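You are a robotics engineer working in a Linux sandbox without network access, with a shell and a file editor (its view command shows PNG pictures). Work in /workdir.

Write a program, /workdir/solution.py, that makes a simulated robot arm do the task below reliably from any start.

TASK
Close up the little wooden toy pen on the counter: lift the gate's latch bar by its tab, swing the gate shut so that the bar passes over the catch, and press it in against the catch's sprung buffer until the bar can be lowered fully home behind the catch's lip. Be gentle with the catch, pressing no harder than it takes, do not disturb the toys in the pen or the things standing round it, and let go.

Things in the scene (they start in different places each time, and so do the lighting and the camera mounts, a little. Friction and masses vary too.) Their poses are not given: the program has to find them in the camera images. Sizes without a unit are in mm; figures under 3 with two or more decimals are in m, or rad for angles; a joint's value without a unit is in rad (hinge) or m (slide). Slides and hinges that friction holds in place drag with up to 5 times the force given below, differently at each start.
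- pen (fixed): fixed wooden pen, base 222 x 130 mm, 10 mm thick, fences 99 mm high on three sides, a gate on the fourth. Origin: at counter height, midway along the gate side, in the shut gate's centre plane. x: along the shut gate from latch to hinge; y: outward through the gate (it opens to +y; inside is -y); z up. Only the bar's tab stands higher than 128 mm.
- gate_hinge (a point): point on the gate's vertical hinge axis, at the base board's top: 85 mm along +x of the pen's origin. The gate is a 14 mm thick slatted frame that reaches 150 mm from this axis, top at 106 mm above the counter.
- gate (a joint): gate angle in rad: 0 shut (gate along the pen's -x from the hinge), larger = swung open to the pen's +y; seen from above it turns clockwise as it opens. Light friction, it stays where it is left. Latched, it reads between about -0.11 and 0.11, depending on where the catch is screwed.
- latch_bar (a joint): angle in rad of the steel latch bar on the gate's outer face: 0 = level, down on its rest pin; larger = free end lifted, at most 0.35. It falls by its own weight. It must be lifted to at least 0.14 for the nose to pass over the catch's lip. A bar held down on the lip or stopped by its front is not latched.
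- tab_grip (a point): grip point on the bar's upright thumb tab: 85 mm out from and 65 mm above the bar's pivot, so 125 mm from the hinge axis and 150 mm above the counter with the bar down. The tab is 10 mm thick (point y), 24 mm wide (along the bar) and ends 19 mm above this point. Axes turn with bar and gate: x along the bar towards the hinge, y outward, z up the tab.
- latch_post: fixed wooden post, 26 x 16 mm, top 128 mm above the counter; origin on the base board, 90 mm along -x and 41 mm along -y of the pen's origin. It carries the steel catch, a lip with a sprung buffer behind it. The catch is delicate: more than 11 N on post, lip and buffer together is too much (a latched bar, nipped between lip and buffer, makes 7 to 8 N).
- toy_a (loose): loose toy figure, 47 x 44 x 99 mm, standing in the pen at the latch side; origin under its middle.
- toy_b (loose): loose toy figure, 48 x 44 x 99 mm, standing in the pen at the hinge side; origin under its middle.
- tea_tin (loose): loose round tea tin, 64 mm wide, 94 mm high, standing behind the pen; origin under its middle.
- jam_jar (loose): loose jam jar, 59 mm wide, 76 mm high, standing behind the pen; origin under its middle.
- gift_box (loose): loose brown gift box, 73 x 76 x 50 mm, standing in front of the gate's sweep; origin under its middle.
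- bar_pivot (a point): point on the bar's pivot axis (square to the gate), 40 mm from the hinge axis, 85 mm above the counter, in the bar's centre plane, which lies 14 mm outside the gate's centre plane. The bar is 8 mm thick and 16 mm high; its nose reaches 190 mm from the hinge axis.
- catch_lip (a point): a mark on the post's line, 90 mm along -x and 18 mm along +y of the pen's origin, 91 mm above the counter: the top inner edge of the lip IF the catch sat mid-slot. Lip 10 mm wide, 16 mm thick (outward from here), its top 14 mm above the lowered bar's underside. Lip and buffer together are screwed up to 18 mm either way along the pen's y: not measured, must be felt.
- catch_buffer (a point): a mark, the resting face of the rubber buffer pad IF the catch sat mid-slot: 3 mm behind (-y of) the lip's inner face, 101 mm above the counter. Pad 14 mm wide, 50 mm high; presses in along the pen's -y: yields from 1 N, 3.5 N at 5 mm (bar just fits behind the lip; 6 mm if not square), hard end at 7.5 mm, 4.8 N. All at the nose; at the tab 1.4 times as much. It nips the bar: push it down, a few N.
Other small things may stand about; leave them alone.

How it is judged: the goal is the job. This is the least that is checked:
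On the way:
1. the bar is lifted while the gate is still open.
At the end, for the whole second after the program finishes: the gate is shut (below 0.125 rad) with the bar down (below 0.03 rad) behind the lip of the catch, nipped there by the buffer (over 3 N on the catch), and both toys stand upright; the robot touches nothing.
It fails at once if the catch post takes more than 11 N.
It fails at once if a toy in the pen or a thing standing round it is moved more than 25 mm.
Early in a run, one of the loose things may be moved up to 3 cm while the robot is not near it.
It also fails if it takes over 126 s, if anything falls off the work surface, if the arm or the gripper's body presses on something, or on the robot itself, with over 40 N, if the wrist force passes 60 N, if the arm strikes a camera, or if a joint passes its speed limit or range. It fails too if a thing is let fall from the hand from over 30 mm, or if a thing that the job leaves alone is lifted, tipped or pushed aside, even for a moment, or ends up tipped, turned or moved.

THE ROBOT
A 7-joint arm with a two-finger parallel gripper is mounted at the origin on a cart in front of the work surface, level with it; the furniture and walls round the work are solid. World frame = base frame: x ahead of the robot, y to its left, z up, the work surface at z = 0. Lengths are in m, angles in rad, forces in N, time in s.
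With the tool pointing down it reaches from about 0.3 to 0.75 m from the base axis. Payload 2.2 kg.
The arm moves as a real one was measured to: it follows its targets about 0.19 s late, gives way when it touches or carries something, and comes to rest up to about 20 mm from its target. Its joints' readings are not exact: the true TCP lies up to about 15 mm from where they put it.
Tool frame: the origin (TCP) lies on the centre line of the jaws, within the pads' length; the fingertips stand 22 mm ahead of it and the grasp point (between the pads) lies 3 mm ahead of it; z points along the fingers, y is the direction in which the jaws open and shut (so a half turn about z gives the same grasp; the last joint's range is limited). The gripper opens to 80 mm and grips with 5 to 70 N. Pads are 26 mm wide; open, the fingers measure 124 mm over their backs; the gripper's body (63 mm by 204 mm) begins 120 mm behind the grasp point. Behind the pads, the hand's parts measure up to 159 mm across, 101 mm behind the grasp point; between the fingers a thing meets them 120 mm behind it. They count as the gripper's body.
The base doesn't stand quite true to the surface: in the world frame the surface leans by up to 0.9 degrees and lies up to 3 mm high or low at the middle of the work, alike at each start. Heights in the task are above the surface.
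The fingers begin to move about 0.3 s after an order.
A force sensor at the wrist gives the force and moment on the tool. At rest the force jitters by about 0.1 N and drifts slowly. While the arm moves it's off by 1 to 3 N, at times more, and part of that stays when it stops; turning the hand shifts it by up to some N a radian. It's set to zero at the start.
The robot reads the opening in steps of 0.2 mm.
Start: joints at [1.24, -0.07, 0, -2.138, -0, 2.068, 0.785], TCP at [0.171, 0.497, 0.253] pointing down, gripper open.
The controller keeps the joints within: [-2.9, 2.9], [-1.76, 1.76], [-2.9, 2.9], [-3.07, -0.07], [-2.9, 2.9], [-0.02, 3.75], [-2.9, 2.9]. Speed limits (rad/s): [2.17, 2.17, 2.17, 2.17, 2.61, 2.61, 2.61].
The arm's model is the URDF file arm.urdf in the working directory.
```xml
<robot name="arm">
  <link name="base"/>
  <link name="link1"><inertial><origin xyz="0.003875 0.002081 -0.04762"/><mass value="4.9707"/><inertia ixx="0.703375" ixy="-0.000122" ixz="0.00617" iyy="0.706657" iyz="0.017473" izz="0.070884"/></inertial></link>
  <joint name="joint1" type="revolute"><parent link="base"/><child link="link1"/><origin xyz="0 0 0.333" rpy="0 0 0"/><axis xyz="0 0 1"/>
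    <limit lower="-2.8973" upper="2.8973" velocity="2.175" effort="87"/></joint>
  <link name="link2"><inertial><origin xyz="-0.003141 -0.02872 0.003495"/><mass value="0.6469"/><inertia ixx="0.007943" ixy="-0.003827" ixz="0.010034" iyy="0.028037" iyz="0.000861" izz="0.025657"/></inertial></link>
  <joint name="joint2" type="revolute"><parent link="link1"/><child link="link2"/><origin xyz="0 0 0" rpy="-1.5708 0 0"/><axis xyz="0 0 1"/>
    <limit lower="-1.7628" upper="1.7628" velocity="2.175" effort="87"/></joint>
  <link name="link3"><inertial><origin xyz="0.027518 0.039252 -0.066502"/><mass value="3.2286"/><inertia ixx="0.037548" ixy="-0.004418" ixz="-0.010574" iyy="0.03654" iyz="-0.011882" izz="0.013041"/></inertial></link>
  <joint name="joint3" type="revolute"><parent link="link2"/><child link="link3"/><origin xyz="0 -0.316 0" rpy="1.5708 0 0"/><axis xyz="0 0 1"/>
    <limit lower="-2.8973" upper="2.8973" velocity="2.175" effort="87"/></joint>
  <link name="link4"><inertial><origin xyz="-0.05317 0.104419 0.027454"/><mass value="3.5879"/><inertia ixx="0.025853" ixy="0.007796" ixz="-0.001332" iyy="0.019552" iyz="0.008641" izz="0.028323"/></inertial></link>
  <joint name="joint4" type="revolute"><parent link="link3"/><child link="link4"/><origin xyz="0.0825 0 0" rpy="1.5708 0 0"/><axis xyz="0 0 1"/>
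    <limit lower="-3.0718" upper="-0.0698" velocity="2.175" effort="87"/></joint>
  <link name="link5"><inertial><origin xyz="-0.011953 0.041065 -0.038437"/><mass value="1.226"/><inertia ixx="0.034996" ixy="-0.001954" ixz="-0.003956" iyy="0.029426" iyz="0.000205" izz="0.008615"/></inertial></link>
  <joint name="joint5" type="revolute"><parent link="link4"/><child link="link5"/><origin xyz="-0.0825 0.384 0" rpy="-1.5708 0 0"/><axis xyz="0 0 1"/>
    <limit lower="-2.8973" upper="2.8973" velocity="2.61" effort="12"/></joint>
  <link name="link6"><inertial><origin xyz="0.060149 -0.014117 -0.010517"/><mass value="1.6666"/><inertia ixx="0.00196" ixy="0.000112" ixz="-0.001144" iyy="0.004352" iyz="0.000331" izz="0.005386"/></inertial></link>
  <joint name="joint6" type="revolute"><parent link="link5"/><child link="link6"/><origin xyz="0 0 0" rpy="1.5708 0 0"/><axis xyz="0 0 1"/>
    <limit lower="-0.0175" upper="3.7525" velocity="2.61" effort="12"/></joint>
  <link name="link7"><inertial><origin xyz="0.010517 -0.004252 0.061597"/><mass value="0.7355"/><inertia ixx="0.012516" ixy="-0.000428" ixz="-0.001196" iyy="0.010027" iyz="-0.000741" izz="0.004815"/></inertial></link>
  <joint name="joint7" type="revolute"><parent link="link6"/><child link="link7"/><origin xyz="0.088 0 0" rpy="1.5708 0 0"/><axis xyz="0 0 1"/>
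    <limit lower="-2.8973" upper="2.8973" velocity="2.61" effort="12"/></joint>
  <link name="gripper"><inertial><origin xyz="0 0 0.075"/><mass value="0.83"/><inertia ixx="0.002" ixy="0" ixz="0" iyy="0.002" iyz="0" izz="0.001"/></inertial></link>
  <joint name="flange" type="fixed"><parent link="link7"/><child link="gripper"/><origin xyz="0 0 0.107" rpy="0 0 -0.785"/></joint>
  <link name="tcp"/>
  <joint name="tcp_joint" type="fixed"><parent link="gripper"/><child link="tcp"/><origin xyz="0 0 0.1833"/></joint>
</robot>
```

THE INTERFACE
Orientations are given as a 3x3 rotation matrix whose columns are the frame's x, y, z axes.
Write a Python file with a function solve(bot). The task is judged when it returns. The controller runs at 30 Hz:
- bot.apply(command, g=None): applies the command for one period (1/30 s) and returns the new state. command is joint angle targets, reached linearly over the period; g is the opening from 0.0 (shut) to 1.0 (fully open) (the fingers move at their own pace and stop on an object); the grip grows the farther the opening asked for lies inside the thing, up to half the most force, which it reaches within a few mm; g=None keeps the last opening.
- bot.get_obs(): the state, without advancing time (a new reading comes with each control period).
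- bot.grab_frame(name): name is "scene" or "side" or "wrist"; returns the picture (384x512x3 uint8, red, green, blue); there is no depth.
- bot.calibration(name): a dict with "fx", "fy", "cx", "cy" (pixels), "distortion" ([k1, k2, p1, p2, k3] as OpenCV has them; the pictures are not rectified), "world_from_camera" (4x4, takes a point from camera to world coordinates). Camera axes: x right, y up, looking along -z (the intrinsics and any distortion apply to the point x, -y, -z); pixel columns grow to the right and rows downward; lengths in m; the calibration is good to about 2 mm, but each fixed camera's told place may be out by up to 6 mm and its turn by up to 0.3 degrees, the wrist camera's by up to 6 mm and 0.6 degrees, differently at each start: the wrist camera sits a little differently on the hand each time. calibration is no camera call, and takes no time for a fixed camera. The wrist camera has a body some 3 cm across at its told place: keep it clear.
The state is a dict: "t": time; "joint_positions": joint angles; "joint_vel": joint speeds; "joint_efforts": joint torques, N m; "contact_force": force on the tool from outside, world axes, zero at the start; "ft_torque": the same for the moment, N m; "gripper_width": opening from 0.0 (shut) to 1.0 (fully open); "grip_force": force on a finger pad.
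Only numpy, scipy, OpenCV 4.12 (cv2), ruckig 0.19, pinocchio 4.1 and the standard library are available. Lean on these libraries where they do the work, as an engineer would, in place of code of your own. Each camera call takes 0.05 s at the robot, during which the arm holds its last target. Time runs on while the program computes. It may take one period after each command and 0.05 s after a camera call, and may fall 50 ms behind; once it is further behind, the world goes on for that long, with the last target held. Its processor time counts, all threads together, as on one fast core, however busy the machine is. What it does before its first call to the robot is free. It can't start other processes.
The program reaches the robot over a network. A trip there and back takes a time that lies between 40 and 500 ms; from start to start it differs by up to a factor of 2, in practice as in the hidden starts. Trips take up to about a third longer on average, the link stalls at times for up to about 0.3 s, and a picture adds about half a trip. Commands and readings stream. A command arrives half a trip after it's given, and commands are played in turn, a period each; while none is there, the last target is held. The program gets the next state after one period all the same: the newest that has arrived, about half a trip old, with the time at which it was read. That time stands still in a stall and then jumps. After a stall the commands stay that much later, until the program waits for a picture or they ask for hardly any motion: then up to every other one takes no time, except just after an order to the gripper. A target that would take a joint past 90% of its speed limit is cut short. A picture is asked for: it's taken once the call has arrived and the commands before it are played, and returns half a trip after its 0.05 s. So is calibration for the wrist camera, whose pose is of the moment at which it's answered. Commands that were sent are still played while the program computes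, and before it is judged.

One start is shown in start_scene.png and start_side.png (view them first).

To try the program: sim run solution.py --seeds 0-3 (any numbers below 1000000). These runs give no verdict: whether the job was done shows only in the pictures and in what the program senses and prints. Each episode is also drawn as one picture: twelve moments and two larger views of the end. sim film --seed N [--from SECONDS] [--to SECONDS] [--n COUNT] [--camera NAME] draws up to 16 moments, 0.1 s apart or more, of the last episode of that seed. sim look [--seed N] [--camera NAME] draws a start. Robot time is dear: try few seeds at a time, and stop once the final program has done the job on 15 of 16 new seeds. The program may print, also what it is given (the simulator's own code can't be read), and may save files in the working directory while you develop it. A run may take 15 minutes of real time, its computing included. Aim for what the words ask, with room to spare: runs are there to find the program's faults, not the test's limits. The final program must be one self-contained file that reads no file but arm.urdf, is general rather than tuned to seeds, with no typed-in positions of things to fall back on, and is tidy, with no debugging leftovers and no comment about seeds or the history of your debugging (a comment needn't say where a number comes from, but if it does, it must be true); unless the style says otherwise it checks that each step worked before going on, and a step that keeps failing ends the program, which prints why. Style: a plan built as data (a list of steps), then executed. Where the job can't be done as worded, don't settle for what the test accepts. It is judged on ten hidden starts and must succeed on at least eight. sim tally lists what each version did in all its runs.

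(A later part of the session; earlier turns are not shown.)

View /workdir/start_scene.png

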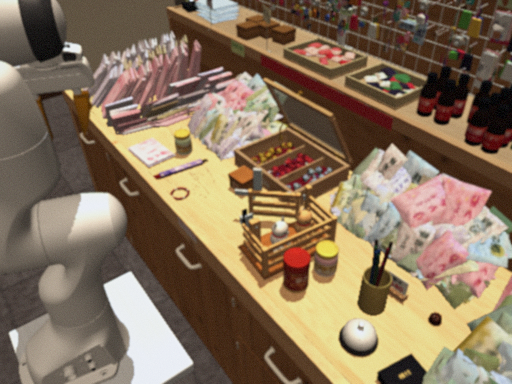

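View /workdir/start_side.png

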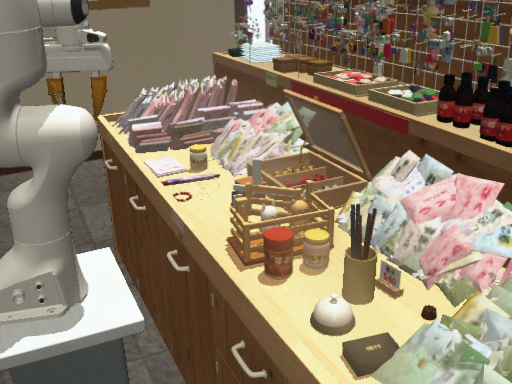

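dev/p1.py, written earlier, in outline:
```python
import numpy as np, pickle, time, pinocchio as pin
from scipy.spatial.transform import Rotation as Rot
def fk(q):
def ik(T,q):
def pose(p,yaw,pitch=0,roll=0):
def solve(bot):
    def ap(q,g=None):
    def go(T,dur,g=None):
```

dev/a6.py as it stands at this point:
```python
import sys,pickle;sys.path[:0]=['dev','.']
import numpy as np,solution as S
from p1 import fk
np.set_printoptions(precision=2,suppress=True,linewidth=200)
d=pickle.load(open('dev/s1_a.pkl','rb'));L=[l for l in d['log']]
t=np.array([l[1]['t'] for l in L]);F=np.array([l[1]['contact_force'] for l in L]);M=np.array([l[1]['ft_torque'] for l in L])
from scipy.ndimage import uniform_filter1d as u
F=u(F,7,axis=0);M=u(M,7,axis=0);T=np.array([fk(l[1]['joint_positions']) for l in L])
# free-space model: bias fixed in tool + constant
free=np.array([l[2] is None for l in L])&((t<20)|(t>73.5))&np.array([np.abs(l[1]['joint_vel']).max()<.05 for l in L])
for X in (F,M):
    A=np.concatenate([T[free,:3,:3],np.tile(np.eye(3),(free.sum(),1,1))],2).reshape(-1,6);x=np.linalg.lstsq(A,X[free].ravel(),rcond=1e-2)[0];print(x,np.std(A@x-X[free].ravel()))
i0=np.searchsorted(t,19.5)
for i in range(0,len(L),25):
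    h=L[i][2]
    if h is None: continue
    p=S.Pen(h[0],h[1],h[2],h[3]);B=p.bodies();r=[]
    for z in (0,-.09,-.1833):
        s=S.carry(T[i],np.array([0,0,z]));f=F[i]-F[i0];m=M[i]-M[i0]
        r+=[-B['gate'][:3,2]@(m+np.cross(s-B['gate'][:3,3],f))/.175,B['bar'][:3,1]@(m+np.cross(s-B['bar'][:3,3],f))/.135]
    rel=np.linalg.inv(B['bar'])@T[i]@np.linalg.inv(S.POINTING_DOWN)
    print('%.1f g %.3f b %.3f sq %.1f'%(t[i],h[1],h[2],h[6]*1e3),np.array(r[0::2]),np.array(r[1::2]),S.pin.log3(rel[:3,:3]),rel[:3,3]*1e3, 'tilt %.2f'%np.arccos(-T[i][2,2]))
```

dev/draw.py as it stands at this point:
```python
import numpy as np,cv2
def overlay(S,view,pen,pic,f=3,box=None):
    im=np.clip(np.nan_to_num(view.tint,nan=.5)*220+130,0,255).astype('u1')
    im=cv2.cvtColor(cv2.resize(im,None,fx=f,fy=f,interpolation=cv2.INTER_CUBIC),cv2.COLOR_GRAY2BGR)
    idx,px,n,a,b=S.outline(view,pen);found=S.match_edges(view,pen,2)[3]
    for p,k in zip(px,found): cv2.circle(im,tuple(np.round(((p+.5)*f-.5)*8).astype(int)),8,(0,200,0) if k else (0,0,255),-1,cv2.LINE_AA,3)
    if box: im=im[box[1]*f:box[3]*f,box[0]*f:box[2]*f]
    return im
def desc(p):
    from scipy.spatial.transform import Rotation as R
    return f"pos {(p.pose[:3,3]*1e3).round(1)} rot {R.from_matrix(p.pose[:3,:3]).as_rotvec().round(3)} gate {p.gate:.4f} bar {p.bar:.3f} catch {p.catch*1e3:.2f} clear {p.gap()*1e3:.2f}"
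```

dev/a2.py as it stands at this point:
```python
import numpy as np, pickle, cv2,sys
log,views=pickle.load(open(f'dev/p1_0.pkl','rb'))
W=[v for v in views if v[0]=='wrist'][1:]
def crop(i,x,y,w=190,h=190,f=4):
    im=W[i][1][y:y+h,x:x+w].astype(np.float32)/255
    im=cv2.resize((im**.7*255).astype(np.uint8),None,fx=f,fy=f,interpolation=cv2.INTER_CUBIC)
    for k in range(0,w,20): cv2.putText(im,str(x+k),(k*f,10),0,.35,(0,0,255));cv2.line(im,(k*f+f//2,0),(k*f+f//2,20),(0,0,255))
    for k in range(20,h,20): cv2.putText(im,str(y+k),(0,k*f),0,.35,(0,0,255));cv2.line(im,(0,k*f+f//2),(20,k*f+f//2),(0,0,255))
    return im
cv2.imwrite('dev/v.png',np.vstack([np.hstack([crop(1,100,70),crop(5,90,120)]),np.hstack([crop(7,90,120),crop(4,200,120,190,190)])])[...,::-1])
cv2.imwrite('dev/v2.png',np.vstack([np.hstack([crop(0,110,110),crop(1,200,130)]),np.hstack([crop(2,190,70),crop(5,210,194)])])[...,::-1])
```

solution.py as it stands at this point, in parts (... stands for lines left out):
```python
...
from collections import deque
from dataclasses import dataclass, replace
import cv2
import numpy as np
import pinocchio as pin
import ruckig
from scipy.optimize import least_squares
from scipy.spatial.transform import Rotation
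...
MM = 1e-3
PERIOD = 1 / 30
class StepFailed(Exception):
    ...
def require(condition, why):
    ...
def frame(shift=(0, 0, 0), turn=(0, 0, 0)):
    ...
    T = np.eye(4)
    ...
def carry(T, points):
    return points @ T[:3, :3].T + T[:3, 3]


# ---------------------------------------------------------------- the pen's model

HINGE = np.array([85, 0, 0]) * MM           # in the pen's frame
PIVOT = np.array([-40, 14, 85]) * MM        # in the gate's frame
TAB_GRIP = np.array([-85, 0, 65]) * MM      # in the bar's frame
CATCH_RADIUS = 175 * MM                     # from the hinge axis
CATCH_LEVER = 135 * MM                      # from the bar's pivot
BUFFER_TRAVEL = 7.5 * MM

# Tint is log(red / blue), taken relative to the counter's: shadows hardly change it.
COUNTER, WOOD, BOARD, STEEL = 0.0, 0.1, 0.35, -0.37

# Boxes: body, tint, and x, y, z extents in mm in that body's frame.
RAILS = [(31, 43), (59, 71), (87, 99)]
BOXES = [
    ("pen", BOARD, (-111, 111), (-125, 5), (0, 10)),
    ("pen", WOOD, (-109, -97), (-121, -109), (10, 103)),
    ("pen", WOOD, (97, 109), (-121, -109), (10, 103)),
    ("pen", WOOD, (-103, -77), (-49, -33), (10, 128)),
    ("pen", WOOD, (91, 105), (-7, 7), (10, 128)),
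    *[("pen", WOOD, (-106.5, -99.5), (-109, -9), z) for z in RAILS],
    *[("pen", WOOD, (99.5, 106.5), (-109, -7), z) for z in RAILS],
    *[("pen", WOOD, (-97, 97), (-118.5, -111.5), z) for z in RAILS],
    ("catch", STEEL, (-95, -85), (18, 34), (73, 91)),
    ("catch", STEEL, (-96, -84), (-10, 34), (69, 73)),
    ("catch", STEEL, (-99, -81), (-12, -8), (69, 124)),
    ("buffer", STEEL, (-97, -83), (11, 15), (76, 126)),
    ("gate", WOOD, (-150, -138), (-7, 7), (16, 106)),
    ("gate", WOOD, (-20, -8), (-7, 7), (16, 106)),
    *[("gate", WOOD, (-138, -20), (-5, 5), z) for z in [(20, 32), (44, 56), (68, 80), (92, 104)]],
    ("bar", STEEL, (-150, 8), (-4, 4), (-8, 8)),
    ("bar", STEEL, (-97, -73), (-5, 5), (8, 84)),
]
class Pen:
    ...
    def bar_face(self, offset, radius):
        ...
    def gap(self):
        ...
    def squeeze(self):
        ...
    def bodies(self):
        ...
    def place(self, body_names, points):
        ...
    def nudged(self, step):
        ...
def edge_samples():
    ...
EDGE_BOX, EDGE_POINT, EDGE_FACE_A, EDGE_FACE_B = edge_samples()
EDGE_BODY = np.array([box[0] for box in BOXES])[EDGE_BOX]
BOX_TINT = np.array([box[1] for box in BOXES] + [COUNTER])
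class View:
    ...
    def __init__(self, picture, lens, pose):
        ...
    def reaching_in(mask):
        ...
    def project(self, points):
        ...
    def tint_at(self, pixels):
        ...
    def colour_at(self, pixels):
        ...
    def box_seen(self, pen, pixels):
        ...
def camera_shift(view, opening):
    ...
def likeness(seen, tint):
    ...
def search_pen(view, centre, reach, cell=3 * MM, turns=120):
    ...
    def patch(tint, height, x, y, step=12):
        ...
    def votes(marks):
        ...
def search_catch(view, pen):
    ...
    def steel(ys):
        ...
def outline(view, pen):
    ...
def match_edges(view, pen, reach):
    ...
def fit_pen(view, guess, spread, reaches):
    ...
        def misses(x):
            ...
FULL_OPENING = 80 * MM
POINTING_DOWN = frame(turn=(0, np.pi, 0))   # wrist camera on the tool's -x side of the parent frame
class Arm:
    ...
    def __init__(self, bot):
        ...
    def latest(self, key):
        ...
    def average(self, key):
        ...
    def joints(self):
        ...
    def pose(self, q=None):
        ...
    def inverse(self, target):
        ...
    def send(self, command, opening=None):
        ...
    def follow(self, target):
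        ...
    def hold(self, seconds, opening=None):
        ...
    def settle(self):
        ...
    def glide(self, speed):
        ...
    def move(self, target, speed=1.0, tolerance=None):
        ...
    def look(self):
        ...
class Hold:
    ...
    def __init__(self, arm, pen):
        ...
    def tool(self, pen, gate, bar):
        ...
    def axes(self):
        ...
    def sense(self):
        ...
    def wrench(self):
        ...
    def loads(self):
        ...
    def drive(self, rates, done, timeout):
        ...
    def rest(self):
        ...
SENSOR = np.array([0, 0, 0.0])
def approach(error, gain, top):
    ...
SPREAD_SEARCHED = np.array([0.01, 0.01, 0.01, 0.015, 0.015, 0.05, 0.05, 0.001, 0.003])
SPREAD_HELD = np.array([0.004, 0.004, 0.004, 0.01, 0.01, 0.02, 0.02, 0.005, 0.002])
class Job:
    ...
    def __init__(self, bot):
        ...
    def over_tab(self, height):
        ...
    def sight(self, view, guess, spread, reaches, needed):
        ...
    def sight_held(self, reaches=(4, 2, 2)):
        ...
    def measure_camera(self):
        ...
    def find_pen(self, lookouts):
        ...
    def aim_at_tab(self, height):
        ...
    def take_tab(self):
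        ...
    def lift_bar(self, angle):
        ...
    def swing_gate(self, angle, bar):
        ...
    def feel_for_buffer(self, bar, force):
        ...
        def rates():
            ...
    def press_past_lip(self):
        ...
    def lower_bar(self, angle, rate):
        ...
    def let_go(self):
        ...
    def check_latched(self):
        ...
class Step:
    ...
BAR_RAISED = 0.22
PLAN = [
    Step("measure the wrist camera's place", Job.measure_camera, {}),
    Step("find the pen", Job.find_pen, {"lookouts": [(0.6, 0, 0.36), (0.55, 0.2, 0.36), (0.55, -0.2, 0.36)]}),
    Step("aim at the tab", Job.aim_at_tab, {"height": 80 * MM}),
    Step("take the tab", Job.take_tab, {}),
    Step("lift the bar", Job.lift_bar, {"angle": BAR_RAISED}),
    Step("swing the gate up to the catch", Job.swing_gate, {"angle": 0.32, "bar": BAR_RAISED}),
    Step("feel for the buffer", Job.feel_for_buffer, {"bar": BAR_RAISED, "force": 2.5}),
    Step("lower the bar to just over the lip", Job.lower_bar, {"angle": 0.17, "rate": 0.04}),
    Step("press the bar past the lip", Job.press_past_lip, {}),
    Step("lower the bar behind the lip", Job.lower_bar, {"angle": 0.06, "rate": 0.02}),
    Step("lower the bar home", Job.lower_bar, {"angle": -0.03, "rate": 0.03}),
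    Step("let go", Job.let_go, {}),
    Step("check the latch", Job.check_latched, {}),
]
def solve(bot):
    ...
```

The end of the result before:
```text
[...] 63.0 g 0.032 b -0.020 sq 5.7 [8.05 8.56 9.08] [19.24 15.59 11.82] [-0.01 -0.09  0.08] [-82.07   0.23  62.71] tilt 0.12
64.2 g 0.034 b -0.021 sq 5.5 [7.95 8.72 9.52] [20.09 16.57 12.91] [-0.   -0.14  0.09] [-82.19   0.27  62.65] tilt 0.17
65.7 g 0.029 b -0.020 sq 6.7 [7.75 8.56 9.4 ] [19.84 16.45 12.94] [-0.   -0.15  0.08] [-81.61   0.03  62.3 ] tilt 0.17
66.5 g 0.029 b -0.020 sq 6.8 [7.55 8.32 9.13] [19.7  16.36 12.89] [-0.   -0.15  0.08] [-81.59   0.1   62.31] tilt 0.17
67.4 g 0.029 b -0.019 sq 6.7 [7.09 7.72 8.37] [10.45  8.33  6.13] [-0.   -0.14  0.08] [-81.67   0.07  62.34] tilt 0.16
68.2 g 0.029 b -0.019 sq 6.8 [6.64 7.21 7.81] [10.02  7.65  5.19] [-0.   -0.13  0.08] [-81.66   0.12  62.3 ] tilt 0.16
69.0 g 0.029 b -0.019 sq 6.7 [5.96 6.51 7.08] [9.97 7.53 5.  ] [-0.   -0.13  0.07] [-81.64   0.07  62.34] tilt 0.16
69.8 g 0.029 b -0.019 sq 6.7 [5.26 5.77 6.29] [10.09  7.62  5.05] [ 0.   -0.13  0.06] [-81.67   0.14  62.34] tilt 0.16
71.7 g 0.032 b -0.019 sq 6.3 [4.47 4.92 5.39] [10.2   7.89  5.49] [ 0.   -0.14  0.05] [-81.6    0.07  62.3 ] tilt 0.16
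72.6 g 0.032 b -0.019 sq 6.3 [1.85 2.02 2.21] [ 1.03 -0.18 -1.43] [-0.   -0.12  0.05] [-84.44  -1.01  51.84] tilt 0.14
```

```bash
cd /workdir; cat > dev/a6.py <<'E'
import sys,pickle;sys.path[:0]=['dev','.']
import numpy as np,solution as S
from p1 import fk,m,D
np.set_printoptions(precision=2,suppress=True,linewidth=200)
d=pickle.load(open(sys.argv[1],'rb'));L=[l for l in d['log']]
t=np.array([l[1]['t'] for l in L]);F=np.array([l[1]['contact_force'] for l in L]);M=np.array([l[1]['ft_torque'] for l in L])
from scipy.ndimage import uniform_filter1d as u
F=u(F,7,axis=0);M=u(M,7,axis=0);T=[];G=[]
for l in L:
    T.append(fk(l[1]['joint_positions']));G.append(np.cross(D.oMi[7].rotation@m.inertias[7].lever,[0,0,-9.81*m.inertias[7].mass]))
T=np.array(T);M=M-G
free=np.array([l[2] is None for l in L])&((t<20)|(t>73.5))&np.array([np.abs(l[1]['joint_vel']).max()<.05 for l in L])
for X in (F,M):
    A=np.concatenate([T[:,:3,:3],np.tile(np.eye(3),(len(T),1,1))],2);x=np.linalg.lstsq(A[free].reshape(-1,6),X[free].ravel(),rcond=1e-3)[0];X-=A@x;print(x,X[free].std())
for i in range(0,len(L),25):
    h=L[i][2]
    if h is None: continue
    p=S.Pen(h[0],h[1],h[2],h[3]);B=p.bodies();r=[]
    for z in (-.1833,-.24,-.29):
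        s=S.carry(T[i],np.array([0,0,z]));f=F[i];mm=M[i]
        r+=[-B['gate'][:3,2]@(mm+np.cross(s-B['gate'][:3,3],f))/.175,B['bar'][:3,1]@(mm+np.cross(s-B['bar'][:3,3],f))/.135]
    print('%.1f g %.3f b %.3f sq %.1f'%(t[i],h[1],h[2],h[6]*1e3),np.array(r[0::2]),np.array(r[1::2]),F[i],(L[i][0]-L[i][1]['joint_positions'])*1e3)
E
python dev/a6.py dev/s1_a.pkl
for s in 2 3 4 5 6 7 8 9 10 11 12 13; do sim look --seed $s --camera wrist; done | awk '{print $2}' > dev/looks.txt
python - <<'E'
import cv2,numpy as np
ims=[cv2.imread(f.strip()) for f in open('/workdir/dev/looks.txt')]
def g(im):
    l=np.log(cv2.GaussianBlur(im.astype('f4')+8,(0,0),.6));return cv2.cvtColor(np.clip((2*l[...,1]-l[...,0]-l[...,2])*400+40,0,255).astype('u1'),cv2.COLOR_GRAY2BGR)
r=[cv2.resize(np.hstack([i,g(i)]),None,fx=.5,fy=.5,interpolation=cv2.INTER_AREA) for i in ims]
cv2.imwrite('/workdir/dev/v.png',np.vstack([np.hstack(r[k:k+3]) for k in range(0,12,3)]))
for im in ims:
    o=[]
    for y,x in ((330,130),(330,420),(150,480),(100,100)):
        c=np.median(im[y-8:y+8,x-8:x+8].reshape(-1,3),0);l=np.log(c+8);o.append('%s t%.2f y%.2f g%.2f'%(c[::-1].astype(int),l[2]-l[0],l[1]-l[0],2*l[1]-l[0]-l[2]))
    print(*o,sep=' | ')
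E
```

View /workdir/dev/v.png

```text
[-1.71  2.42 -2.06 -1.67  2.42 -2.01] 0.12823298828852842
[ 0.01  0.01  0.21  0.02 -0.08  0.16] 0.014284416214170792
22.2 g 0.878 b 0.002 sq -201.7 [-0.86 -0.87 -0.87] [0.59 0.54 0.5 ] [-0.96 -0.96  0.6 ] [-35.05  36.02   2.72  90.1   74.63 -92.12 -66.09]
23.1 g 0.884 b 0.096 sq -204.7 [-0.67 -0.66 -0.65] [-0.51 -0.91 -1.27] [-1.09  0.27 -0.66] [ -56.8    60.      3.41  127.73   93.39 -138.99 -108.96]
24.4 g 0.876 b 0.209 sq -201.0 [-0.9  -0.78 -0.68] [ 0.47 -0.17 -0.73] [-2.14 -0.3   0.33] [-13.    18.11   3.41  41.41  11.42 -32.58 -26.59]
25.2 g 0.876 b 0.256 sq -201.1 [-0.04  0.05  0.12] [-0.06 -0.58 -1.03] [-1.61 -0.18  0.46] [ -10.12   -2.73    3.39   13.52  -22.89  -38.31 -125.81]
26.0 g 0.785 b 0.253 sq -165.8 [0.43 0.72 0.98] [ 2.11  0.94 -0.09] [-3.87 -2.1   3.39] [  -8.39  -29.65    4.86  -27.09  -55.62  -11.85 -151.4 ]
26.8 g 0.616 b 0.244 sq -115.1 [0.36 0.66 0.92] [ 2.64  0.58 -1.23] [-5.45 -2.16  4.07] [ -12.23  -37.88    4.95  -42.32  -64.86    9.7  -170.86]
27.7 g 0.430 b 0.229 sq -71.8 [0.72 0.91 1.08] [ 4.26  1.8  -0.37] [-5.57 -1.75  4.49] [ -15.14  -25.69    4.94  -26.65  -55.22   15.56 -136.  ]
29.6 g 0.280 b 0.219 sq -42.5 [0.92 1.05 1.17] [ 4.75  2.12 -0.19] [-5.59 -1.71  4.46] [ -9.06  -9.34   4.97  -4.96 -27.55  17.68 -32.04]
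30.4 g 0.267 b 0.219 sq -38.1 [1.08 1.17 1.25] [5.43 2.79 0.47] [-5.54 -1.37  4.62] [-13.76 -12.54   5.    -8.92 -41.25  16.19 -85.23]
31.2 g 0.188 b 0.219 sq -23.9 [0.94 1.01 1.08] [ 5.34  2.37 -0.25] [-6.13 -1.65  5.09] [-13.85 -11.23   4.93  -7.99 -40.89  20.6  -83.36]
32.1 g 0.113 b 0.220 sq -10.9 [0.96 1.01 1.05] [ 5.39  2.26 -0.51] [-6.4  -1.69  5.08] [-11.53  -8.76   4.97  -5.38 -32.71  24.25 -54.2 ]
32.9 g 0.080 b 0.220 sq -5.2 [0.98 1.01 1.03] [ 5.44  2.18 -0.69] [-6.54 -1.72  5.57] [-10.11  -7.62   4.97  -4.07 -27.9   25.51 -37.38]
33.7 g 0.068 b 0.220 sq -3.2 [1.03 1.06 1.08] [ 5.49  2.26 -0.6 ] [-6.52 -1.78  5.37] [-10.13  -7.46   4.98  -4.02 -27.78  25.95 -37.45]
34.6 g 0.055 b 0.220 sq -1.1 [0.99 1.02 1.05] [ 5.65  2.39 -0.48] [-6.5  -1.89  5.52] [-10.21  -7.36   4.98  -3.97 -27.58  26.47 -37.24]
35.4 g 0.049 b 0.220 sq -0.0 [1.77 1.77 1.77] [ 5.44  2.24 -0.59] [-6.46 -1.48  5.41] [-10.75  -7.58   4.97  -4.36 -29.14  26.76 -39.57]
36.2 g 0.047 b 0.221 sq 0.4 [2.41 2.38 2.35] [ 4.95  1.69 -1.19] [-6.65 -1.14  5.35] [-11.51  -7.96   4.96  -4.91 -31.25  27.05 -42.43]
37.1 g 0.041 b 0.221 sq 1.5 [2.86 2.81 2.78] [ 5.07  1.87 -0.96] [-6.54 -0.98  5.34] [-12.12  -8.22   4.96  -5.5  -32.77  27.56 -44.21]
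38.3 g 0.036 b 0.221 sq 2.2 [3.68 3.6  3.52] [ 5.39  2.38 -0.27] [-6.2  -0.4   5.09] [-12.39  -8.35   4.95  -5.87 -33.06  28.16 -39.3 ]
39.8 g 0.038 b 0.220 sq 2.6 [3.81 3.72 3.65] [4.05 1.9  0.01] [-4.42  0.07  3.91] [-12.6  -32.86   4.93 -47.18 -32.51  71.72 -38.12]
40.6 g 0.035 b 0.204 sq 3.1 [4.1  3.97 3.86] [5.03 3.11 1.41] [-4.03  0.85  4.05] [-12.71 -41.87   4.96 -64.53 -31.64  91.62 -35.16]
41.5 g 0.033 b 0.171 sq 3.5 [4.55 4.36 4.2 ] [5.31 3.19 1.32] [-4.67  2.14  4.98] [-12.38 -38.58   4.97 -61.65 -30.53  91.56 -30.37]
43.4 g 0.036 b 0.144 sq 4.0 [4.74 4.56 4.4 ] [5.46 3.53 1.82] [-4.45  2.52  4.7 ] [-12.76 -15.25   4.55 -22.44 -30.94  49.63 -32.68]
44.2 g 0.036 b 0.144 sq 4.0 [4.72 4.55 4.4 ] [5.47 3.56 1.87] [-4.37  2.32  4.65] [-13.73 -15.49   4.56 -22.7  -32.01  49.71 -38.99]
45.1 g 0.036 b 0.143 sq 4.0 [4.64 4.5  4.37] [5.23 3.32 1.64] [-4.3   1.82  4.51] [-14.8  -15.46   4.58 -22.53 -33.08  49.35 -41.67]
45.9 g 0.035 b 0.143 sq 4.2 [4.65 4.52 4.4 ] [5.23 3.34 1.68] [-4.19  1.48  4.51] [-15.85 -15.46   4.59 -22.46 -33.76  49.17 -43.94]
46.8 g 0.033 b 0.144 sq 4.5 [4.86 4.74 4.62] [4.99 3.05 1.35] [-4.3   1.41  4.49] [-16.84 -15.39   4.54 -22.4  -33.95  49.06 -45.93]
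47.6 g 0.031 b 0.143 sq 4.8 [5.04 4.91 4.8 ] [4.86 2.93 1.22] [-4.3   1.38  4.57] [-17.88 -15.22   4.55 -22.18 -34.12  48.81 -47.89]
48.4 g 0.029 b 0.143 sq 5.1 [5.35 5.22 5.1 ] [5.24 3.37 1.71] [-4.16  1.57  4.7 ] [-18.72 -15.2    4.56 -22.14 -34.48  48.68 -49.34]
49.2 g 0.027 b 0.143 sq 5.6 [5.57 5.42 5.3 ] [5.1  3.2  1.52] [-4.26  1.67  4.67] [-19.31 -15.12   4.6  -21.96 -35.24  48.68 -50.52]
51.1 g 0.025 b 0.143 sq 6.4 [5.78 5.63 5.49] [4.93 2.98 1.26] [-4.39  1.77  4.78] [-19.52 -20.4    4.53 -31.46 -34.72  59.42 -46.77]
51.9 g 0.025 b 0.136 sq 6.4 [5.79 5.63 5.49] [5.9  3.96 2.25] [-4.43  2.13  5.09] [-20.24 -24.87   4.55 -40.81 -33.66  70.39 -46.5 ]
52.8 g 0.023 b 0.120 sq 6.6 [5.99 5.83 5.68] [5.98 3.99 2.24] [-4.69  2.58  5.23] [-20.95 -24.2    4.54 -40.83 -32.42  71.67 -46.15]
53.6 g 0.022 b 0.104 sq 6.8 [6.24 6.08 5.93] [6.19 4.16 2.37] [-4.93  3.03  5.41] [-21.44 -22.93   4.57 -40.01 -31.08  72.12 -45.25]
54.5 g 0.022 b 0.089 sq 6.8 [7.22 7.04 6.89] [6.67 4.61 2.79] [-5.29  4.3   5.55] [-21.12 -21.8    4.44 -39.66 -29.44  72.89 -41.23]
55.3 g 0.023 b 0.073 sq 6.6 [7.44 7.29 7.15] [7.07 5.04 3.25] [-5.35  4.6   5.64] [-20.19 -20.47   3.97 -38.78 -27.78  73.35 -33.67]
56.5 g 0.024 b 0.060 sq 6.5 [7.29 7.18 7.09] [7.21 5.17 3.36] [-5.47  4.44  5.82] [-19.25 -10.36   3.36 -21.37 -26.76  54.03 -27.31]
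58.0 g 0.023 b 0.048 sq 7.2 [7.3  7.19 7.09] [7.36 5.23 3.35] [-5.7   4.52  6.1 ] [-19.77 -21.27   3.33 -43.55 -25.61  81.54 -28.53]
58.8 g 0.025 b 0.024 sq 7.0 [7.37 7.3  7.25] [7.82 5.68 3.79] [-5.86  4.56  6.18] [-20.42 -19.57   2.67 -43.04 -23.94  83.34 -29.96]
59.6 g 0.026 b 0.000 sq 6.7 [7.63 7.62 7.6 ] [8.1  5.9  3.96] [-6.22  4.9   6.61] [-21.08 -18.03   2.03 -43.27 -22.    86.07 -31.95]
60.4 g 0.028 b -0.017 sq 6.4 [7.36 7.39 7.42] [8.75 6.5  4.51] [-6.48  4.68  7.16] [-21.75 -15.79   1.43 -44.15 -19.86  89.21 -34.25]
61.3 g 0.029 b -0.019 sq 6.2 [7.6  7.7  7.78] [11.19  9.2   7.45] [-6.22  5.1   8.83] [-22.7  -10.42   1.05 -43.99 -17.14  89.71 -38.57]
62.1 g 0.031 b -0.019 sq 6.0 [7.36 7.52 7.66] [12.82 11.04  9.48] [-6.08  5.12 10.23] [-24.    -6.57   0.66 -46.91 -13.56  94.51 -45.17]
63.0 g 0.032 b -0.020 sq 5.7 [7.2  7.43 7.63] [13.48 11.85 10.42] [-6.23  5.23 11.46] [-25.8   -0.18   0.23 -45.4   -8.35  93.32 -55.65]
64.2 g 0.034 b -0.021 sq 5.5 [7.53 7.89 8.21] [14.09 12.58 11.24] [-6.89  5.77 13.31] [-27.81  14.06  -0.32 -26.68  -1.74  66.31 -61.71]
65.7 g 0.029 b -0.020 sq 6.7 [7.39 7.77 8.11] [14.04 12.61 11.35] [-6.83  5.75 13.48] [-25.51  20.81  -0.39  -7.46  -7.23  36.94 -47.12]
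66.5 g 0.029 b -0.020 sq 6.8 [7.12 7.47 7.79] [13.99 12.58 11.34] [-6.69  5.33 13.42] [-21.23  31.07  -0.44  22.66 -15.47  -7.81 -23.39]
67.4 g 0.029 b -0.019 sq 6.7 [6.38 6.65 6.89] [7.33 6.69 6.12] [-3.57  4.67  7.35] [-17.22  32.82  -0.4   29.23 -20.32 -15.97  -2.91]
68.2 g 0.029 b -0.019 sq 6.8 [5.83 6.07 6.28] [6.43 5.63 4.92] [-3.83  4.11  7.25] [-13.46  31.4   -0.46  26.13 -23.96 -10.79  15.49]
69.0 g 0.029 b -0.019 sq 6.7 [5.11 5.33 5.53] [6.19 5.33 4.58] [-3.9   3.76  7.25] [ -9.7   31.86  -0.43  26.62 -27.52 -10.82  24.13]
69.8 g 0.029 b -0.019 sq 6.7 [4.34 4.54 4.71] [6.19 5.3  4.51] [-3.91  3.25  7.35] [ -5.99  32.25  -0.46  26.91 -31.23 -10.3   31.65]
71.7 g 0.032 b -0.019 sq 6.3 [3.44 3.61 3.75] [6.59 5.79 5.09] [-3.54  2.52  7.29] [ -5.89  32.    -0.41  26.46 -30.65  -9.57  22.95]
72.6 g 0.032 b -0.019 sq 6.3 [0.26 0.26 0.27] [-0.2  -0.31 -0.41] [-0.29  0.06  0.05] [ -6.51   8.4    1.02  23.16 -26.37  -9.62  22.94]
[152 106  53] t0.96 y0.63 g0.29 | [152 106  53] t0.96 y0.63 g0.30 | [252 230 178] t0.33 y0.25 g0.16 | [115  97  88] t0.25 y0.09 g-0.07
[110  79  39] t0.92 y0.62 g0.31 | [106  77  38] t0.91 y0.61 g0.32 | [252 231 179] t0.33 y0.25 g0.16 | [116  99  88] t0.26 y0.11 g-0.04
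[103  73  35] t0.95 y0.63 g0.31 | [89 64 33] t0.86 y0.57 g0.28 | [243 238 188] t0.25 y0.23 g0.21 | [94 86 86] t0.08 y0.00 g-0.08
[88 62 30] t0.93 y0.62 g0.31 | [71 50 23] t0.94 y0.63 g0.32 | [243 239 183] t0.27 y0.26 g0.24 | [94 87 84] t0.10 y0.03 g-0.04
[136  97  46] t0.97 y0.66 g0.34 | [98 70 35] t0.90 y0.60 g0.29 | [245 237 189] t0.25 y0.22 g0.19 | [96 87 84] t0.12 y0.03 g-0.06
[93 66 31] t0.95 y0.64 g0.33 | [93 65 30] t0.98 y0.65 g0.33 | [250 234 184] t0.30 y0.23 g0.17 | [103  92  87] t0.16 y0.05 g-0.05
[115  78  37] t1.01 y0.65 g0.29 | [104  70  35] t0.96 y0.60 g0.24 | [245 237 179] t0.30 y0.27 g0.24 | [96 88 85] t0.11 y0.03 g-0.05
[138  97  45] t1.01 y0.68 g0.35 | [89 64 32] t0.89 y0.59 g0.29 | [249 235 184] t0.29 y0.24 g0.18 | [101  92  87] t0.14 y0.05 g-0.03
[145 102  49] t0.99 y0.66 g0.32 | [143 100  48] t0.99 y0.66 g0.33 | [253 230 174] t0.36 y0.27 g0.18 | [121 101  88] t0.30 y0.13 g-0.04
[222 155  76] t1.00 y0.66 g0.32 | [183 129  64] t0.98 y0.64 g0.31 | [252 229 178] t0.33 y0.24 g0.15 | [119  99  90] t0.26 y0.09 g-0.07
[146 104  49] t0.99 y0.68 g0.36 | [116  85  41] t0.93 y0.64 g0.35 | [250 234 187] t0.28 y0.22 g0.15 | [105  95  88] t0.16 y0.07 g-0.02
[112  81  40] t0.92 y0.62 g0.31 | [107  78  39] t0.89 y0.60 g0.31 | [252 232 184] t0.30 y0.22 g0.14 | [115  98  89] t0.23 y0.08 g-0.07
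```

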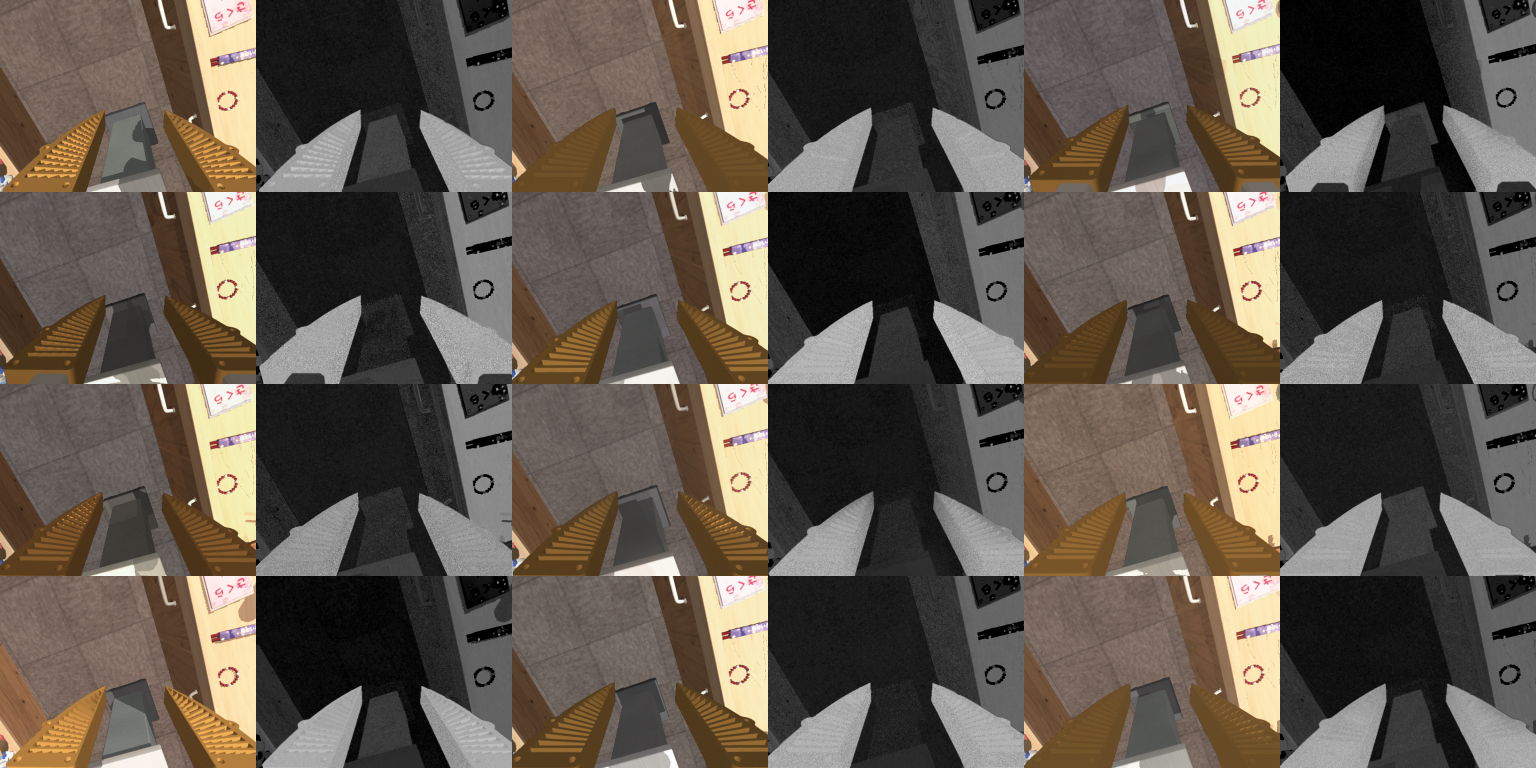

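```bash
cd /workdir; python - <<'E'
s=open('solution.py').read()
s=s.replace('''("buffer", STEEL,''','''("buffer", RUBBER,''').replace('''COUNTER, WOOD, BOARD, STEEL = 0.0, 0.1, 0.35, -0.37
''','''COUNTER, WOOD, BOARD, STEEL = 0.0, 0.1, 0.35, -0.37
RUBBER = np.nan     # too dark to have a reliable tint
''')
open('solution.py','w').write(s)
E
cat > dev/cal.py <<'E'
import sys,pickle,glob;sys.path[:0]=['dev','.']
import solution as S,numpy as np,cv2
from draw import *
from collections import defaultdict
items=[]
log,views=pickle.load(open(f'dev/p1_0.pkl','rb'))
W=[v for v in views if v[0]=='wrist'][1:]
for i in (0,1,2,4,5,6):
    n,im,c,o=W[i];v=S.View(im,c,c['world_from_camera']);p=S.replace(S.search_pen(v,[.55,0],.1),catch=-.018)
    items.append(('s0_%d'%i,v,S.fit_pen(v,p,S.SPREAD_SEARCHED,(8,4,2))[0]))
for fn in sys.argv[1:]:
    d=pickle.load(open(fn,'rb'));last={f[0]:f for f in d['fits']};cm=np.median([f[5]['catch'] for f in d['fits'][5:]])
    for k,F in last.items():
        if k in (3,4,7,9,10,11):continue
        v=S.View(d['pics'][k][1],d['lens'],F[1]);items.append((fn[4:]+str(k),v,S.fit_pen(v,S.replace(S.Pen(**F[5]),catch=cm),S.SPREAD_SEARCHED,(3,2))[0]))
# joint linear least squares over per-view steps and box faces
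rows=[];NV=len(items);NB=len(S.BOXES)*6;A=[];b=[]
for n,(name,v,p) in enumerate(items):
    idx,seen,nor,found=S.match_edges(v,p,3);idx,seen,nor=idx[found],seen[found],nor[found]
    f=lambda p_,d=0:((v.project(p_.place(S.EDGE_BODY[idx],S.EDGE_POINT[idx]+d))-seen)*nor).sum(1)
    r=f(p);J=np.zeros((len(r),9*NV+NB+1))
    for k in range(9):J[:,9*n+k]=(f(p.nudged(np.eye(9)[k]*S.SPREAD_SEARCHED*.01))-r)*100
    for Fc in (S.EDGE_FACE_A[idx],S.EDGE_FACE_B[idx]):
        ax=np.abs(Fc).argmax(1);J[np.arange(len(r)),9*NV+S.EDGE_BOX[idx]*6+ax*2+(Fc.sum(1)>0)]=f(p,np.abs(Fc)*1e-3)-r
    J[:,-1]=S.BOX_TINT[S.EDGE_BOX[idx]]==S.STEEL
    A.append(J);b.append(r)
A=np.vstack(A);b=np.concatenate(b);sig=np.full((len(S.BOXES),6),1.5);nb=len(S.BOXES)
names=[x[0] for x in S.BOXES];lip=names.index('catch')
sig[0,[0,1,4,5]]=.02;sig[lip]=.02;sig[nb-2,[2,3,4,5]]=.02;sig[nb-1,[2,3]]=.3;sig[3]=.1;sig[nb-2,0]=.02
P=np.r_[np.tile([1,1,1,1.5,1.5,1,1,1,.5],NV),1/sig.ravel(),1];x=np.zeros(A.shape[1])
for it in range(8):
    w=1/(1+((b+A@x)/.6)**2);x=-np.linalg.solve((A*w[:,None]).T@A+np.diag(P**2),A.T@(w*b))
print('bias',x[-1],'rms',np.median(np.abs(b)),np.median(np.abs(b+A@x)));info=((A**2)*w[:,None]).sum(0)[9*NV:-1].reshape(-1,6)
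for k,B in enumerate(S.BOXES):print(k,B[0],[('%.1f'%(e+d) if i>8 else '(%g)'%e) for e,d,i in zip(np.ravel(B[2:]),x[9*NV+6*k:],info[k])])
for n,(name,v,p) in enumerate(items):print(name,desc(p.nudged(x[9*n:9*n+9]*S.SPREAD_SEARCHED)))
d=pickle.load(open('dev/s1_a.pkl','rb'));ims=[]
for k in (1,2,12):
    l=np.log(cv2.GaussianBlur(d['pics'][k][1].astype('f4')+8,(0,0),.6));ims.append(np.vstack([(l[...,1]-l[...,2])*300,(2*l[...,1]-l[...,0]-l[...,2])*500+40]).clip(0,255).astype('u1'))
    for y,x_ in((235,335),(330,420),(330,130),(100,450)):print((l[y,x_,1]-l[y,x_,2]).round(2),(2*l[y,x_,1]-l[y,x_,0]-l[y,x_,2]).round(2),end=' | ')
    print()
cv2.imwrite('dev/v.png',np.hstack(ims))
E
python dev/cal.py dev/s1_a.pkl
```

View /workdir/dev/v.png

```text
bias -0.2701754423175082 rms 0.409920510253864 0.2076915082671554
0 pen ['-111.0', '(111)', '-122.4', '8.0', '0.0', '(10)']
1 pen ['(-109)', '-97.5', '(-121)', '(-109)', '(10)', '(103)']
2 pen ['(97)', '(109)', '(-121)', '(-109)', '(10)', '(103)']
3 pen ['(-103)', '-77.0', '-49.0', '(-33)', '(10)', '(128)']
4 pen ['(91)', '(105)', '(-7)', '(7)', '(10)', '(128)']
5 pen ['-107.4', '-100.8', '(-109)', '(-9)', '(31)', '(43)']
6 pen ['(-106.5)', '(-99.5)', '(-109)', '(-9)', '(59)', '(71)']
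7 pen ['(-106.5)', '-101.6', '(-109)', '(-9)', '(87)', '(99)']
8 pen ['98.1', '(106.5)', '(-109)', '(-7)', '(31)', '(43)']
9 pen ['(99.5)', '(106.5)', '(-109)', '(-7)', '(59)', '(71)']
10 pen ['(99.5)', '(106.5)', '(-109)', '(-7)', '(87)', '(99)']
11 pen ['(-97)', '(97)', '(-118.5)', '-110.5', '29.2', '(43)']
12 pen ['(-97)', '(97)', '(-118.5)', '(-111.5)', '(59)', '(71)']
13 pen ['(-97)', '(97)', '-115.7', '-110.3', '(87)', '(99)']
14 catch ['-95.0', '-85.0', '(18)', '34.0', '(73)', '(91)']
15 catch ['-96.9', '-82.6', '(-10)', '34.0', '(69)', '(73)']
16 catch ['-101.0', '-78.9', '-12.7', '-9.2', '(69)', '126.4']
17 buffer ['(-97)', '(-83)', '(11)', '(15)', '(76)', '(126)']
18 gate ['-150.0', '(-138)', '-6.8', '6.8', '(16)', '(106)']
19 gate ['(-20)', '(-8)', '-6.9', '(7)', '(16)', '(106)']
20 gate ['(-138)', '(-20)', '(-5)', '(5)', '(20)', '(32)']
21 gate ['(-138)', '(-20)', '(-5)', '(5)', '(44)', '(56)']
22 gate ['(-138)', '(-20)', '(-5)', '(5)', '(68)', '(80)']
23 gate ['(-138)', '(-20)', '-5.0', '6.2', '(92)', '101.7']
24 bar ['-150.0', '10.4', '-4.0', '4.0', '(-8)', '8.0']
25 bar ['-96.6', '-74.0', '-5.1', '4.7', '(8)', '83.4']
s0_0 pos [544.6  62.2   9.8] rot [-0.007 -0.001 -0.031] gate 0.8506 bar -0.000 catch -16.66 clear -231.10
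s0_1 pos [545.7  66.3  10.1] rot [-0.004 -0.009 -0.029] gate 0.8450 bar -0.000 catch -16.48 clear -228.46
s0_2 pos [542.1  63.7   6.3] rot [-0.001  0.002 -0.025] gate 0.8569 bar 0.000 catch -16.57 clear -233.86
s0_4 pos [546.   65.8  11.8] rot [-0.003 -0.003 -0.03 ] gate 0.8480 bar -0.000 catch -15.91 clear -229.19
s0_5 pos [544.1  69.9  10.3] rot [-0.006  0.001 -0.028] gate 0.8454 bar -0.000 catch -17.01 clear -229.16
s0_6 pos [544.   69.9  10.6] rot [ 0.007  0.002 -0.027] gate 0.8433 bar -0.000 catch -15.66 clear -226.86
s1_a.pkl1 pos [535.8 107.9   0.8] rot [-0.019 -0.01   0.19 ] gate 0.8879 bar -0.000 catch 7.31 clear -224.49
s1_a.pkl2 pos [540.1 116.3   7. ] rot [-0.003 -0.011  0.195] gate 0.8839 bar -0.000 catch 7.06 clear -222.82
s1_a.pkl5 pos [538.  116.6   6.5] rot [-0.004 -0.015  0.195] gate 0.3117 bar 0.219 catch 6.77 clear -52.14
s1_a.pkl6 pos [536.9 117.2   7.9] rot [-0.001 -0.008  0.195] gate 0.0523 bar 0.222 catch 6.60 clear -2.85
s1_a.pkl8 pos [536.8 117.3   7.4] rot [ 0.002 -0.013  0.195] gate 0.0324 bar 0.143 catch 7.20 clear 1.36
s1_a.pkl12 pos [536.5 117.6   7.5] rot [-0.006 -0.004  0.192] gate 0.0386 bar -0.010 catch 6.87 clear -0.09
0.5 0.16 | 0.67 0.32 | 0.63 0.28 | 0.32 0.0 | 
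0.5 0.17 | 0.63 0.29 | 0.64 0.29 | 0.28 0.12 | 
0.35 0.08 | 0.55 0.23 | 0.63 0.29 | 0.25 -0.13 |
```

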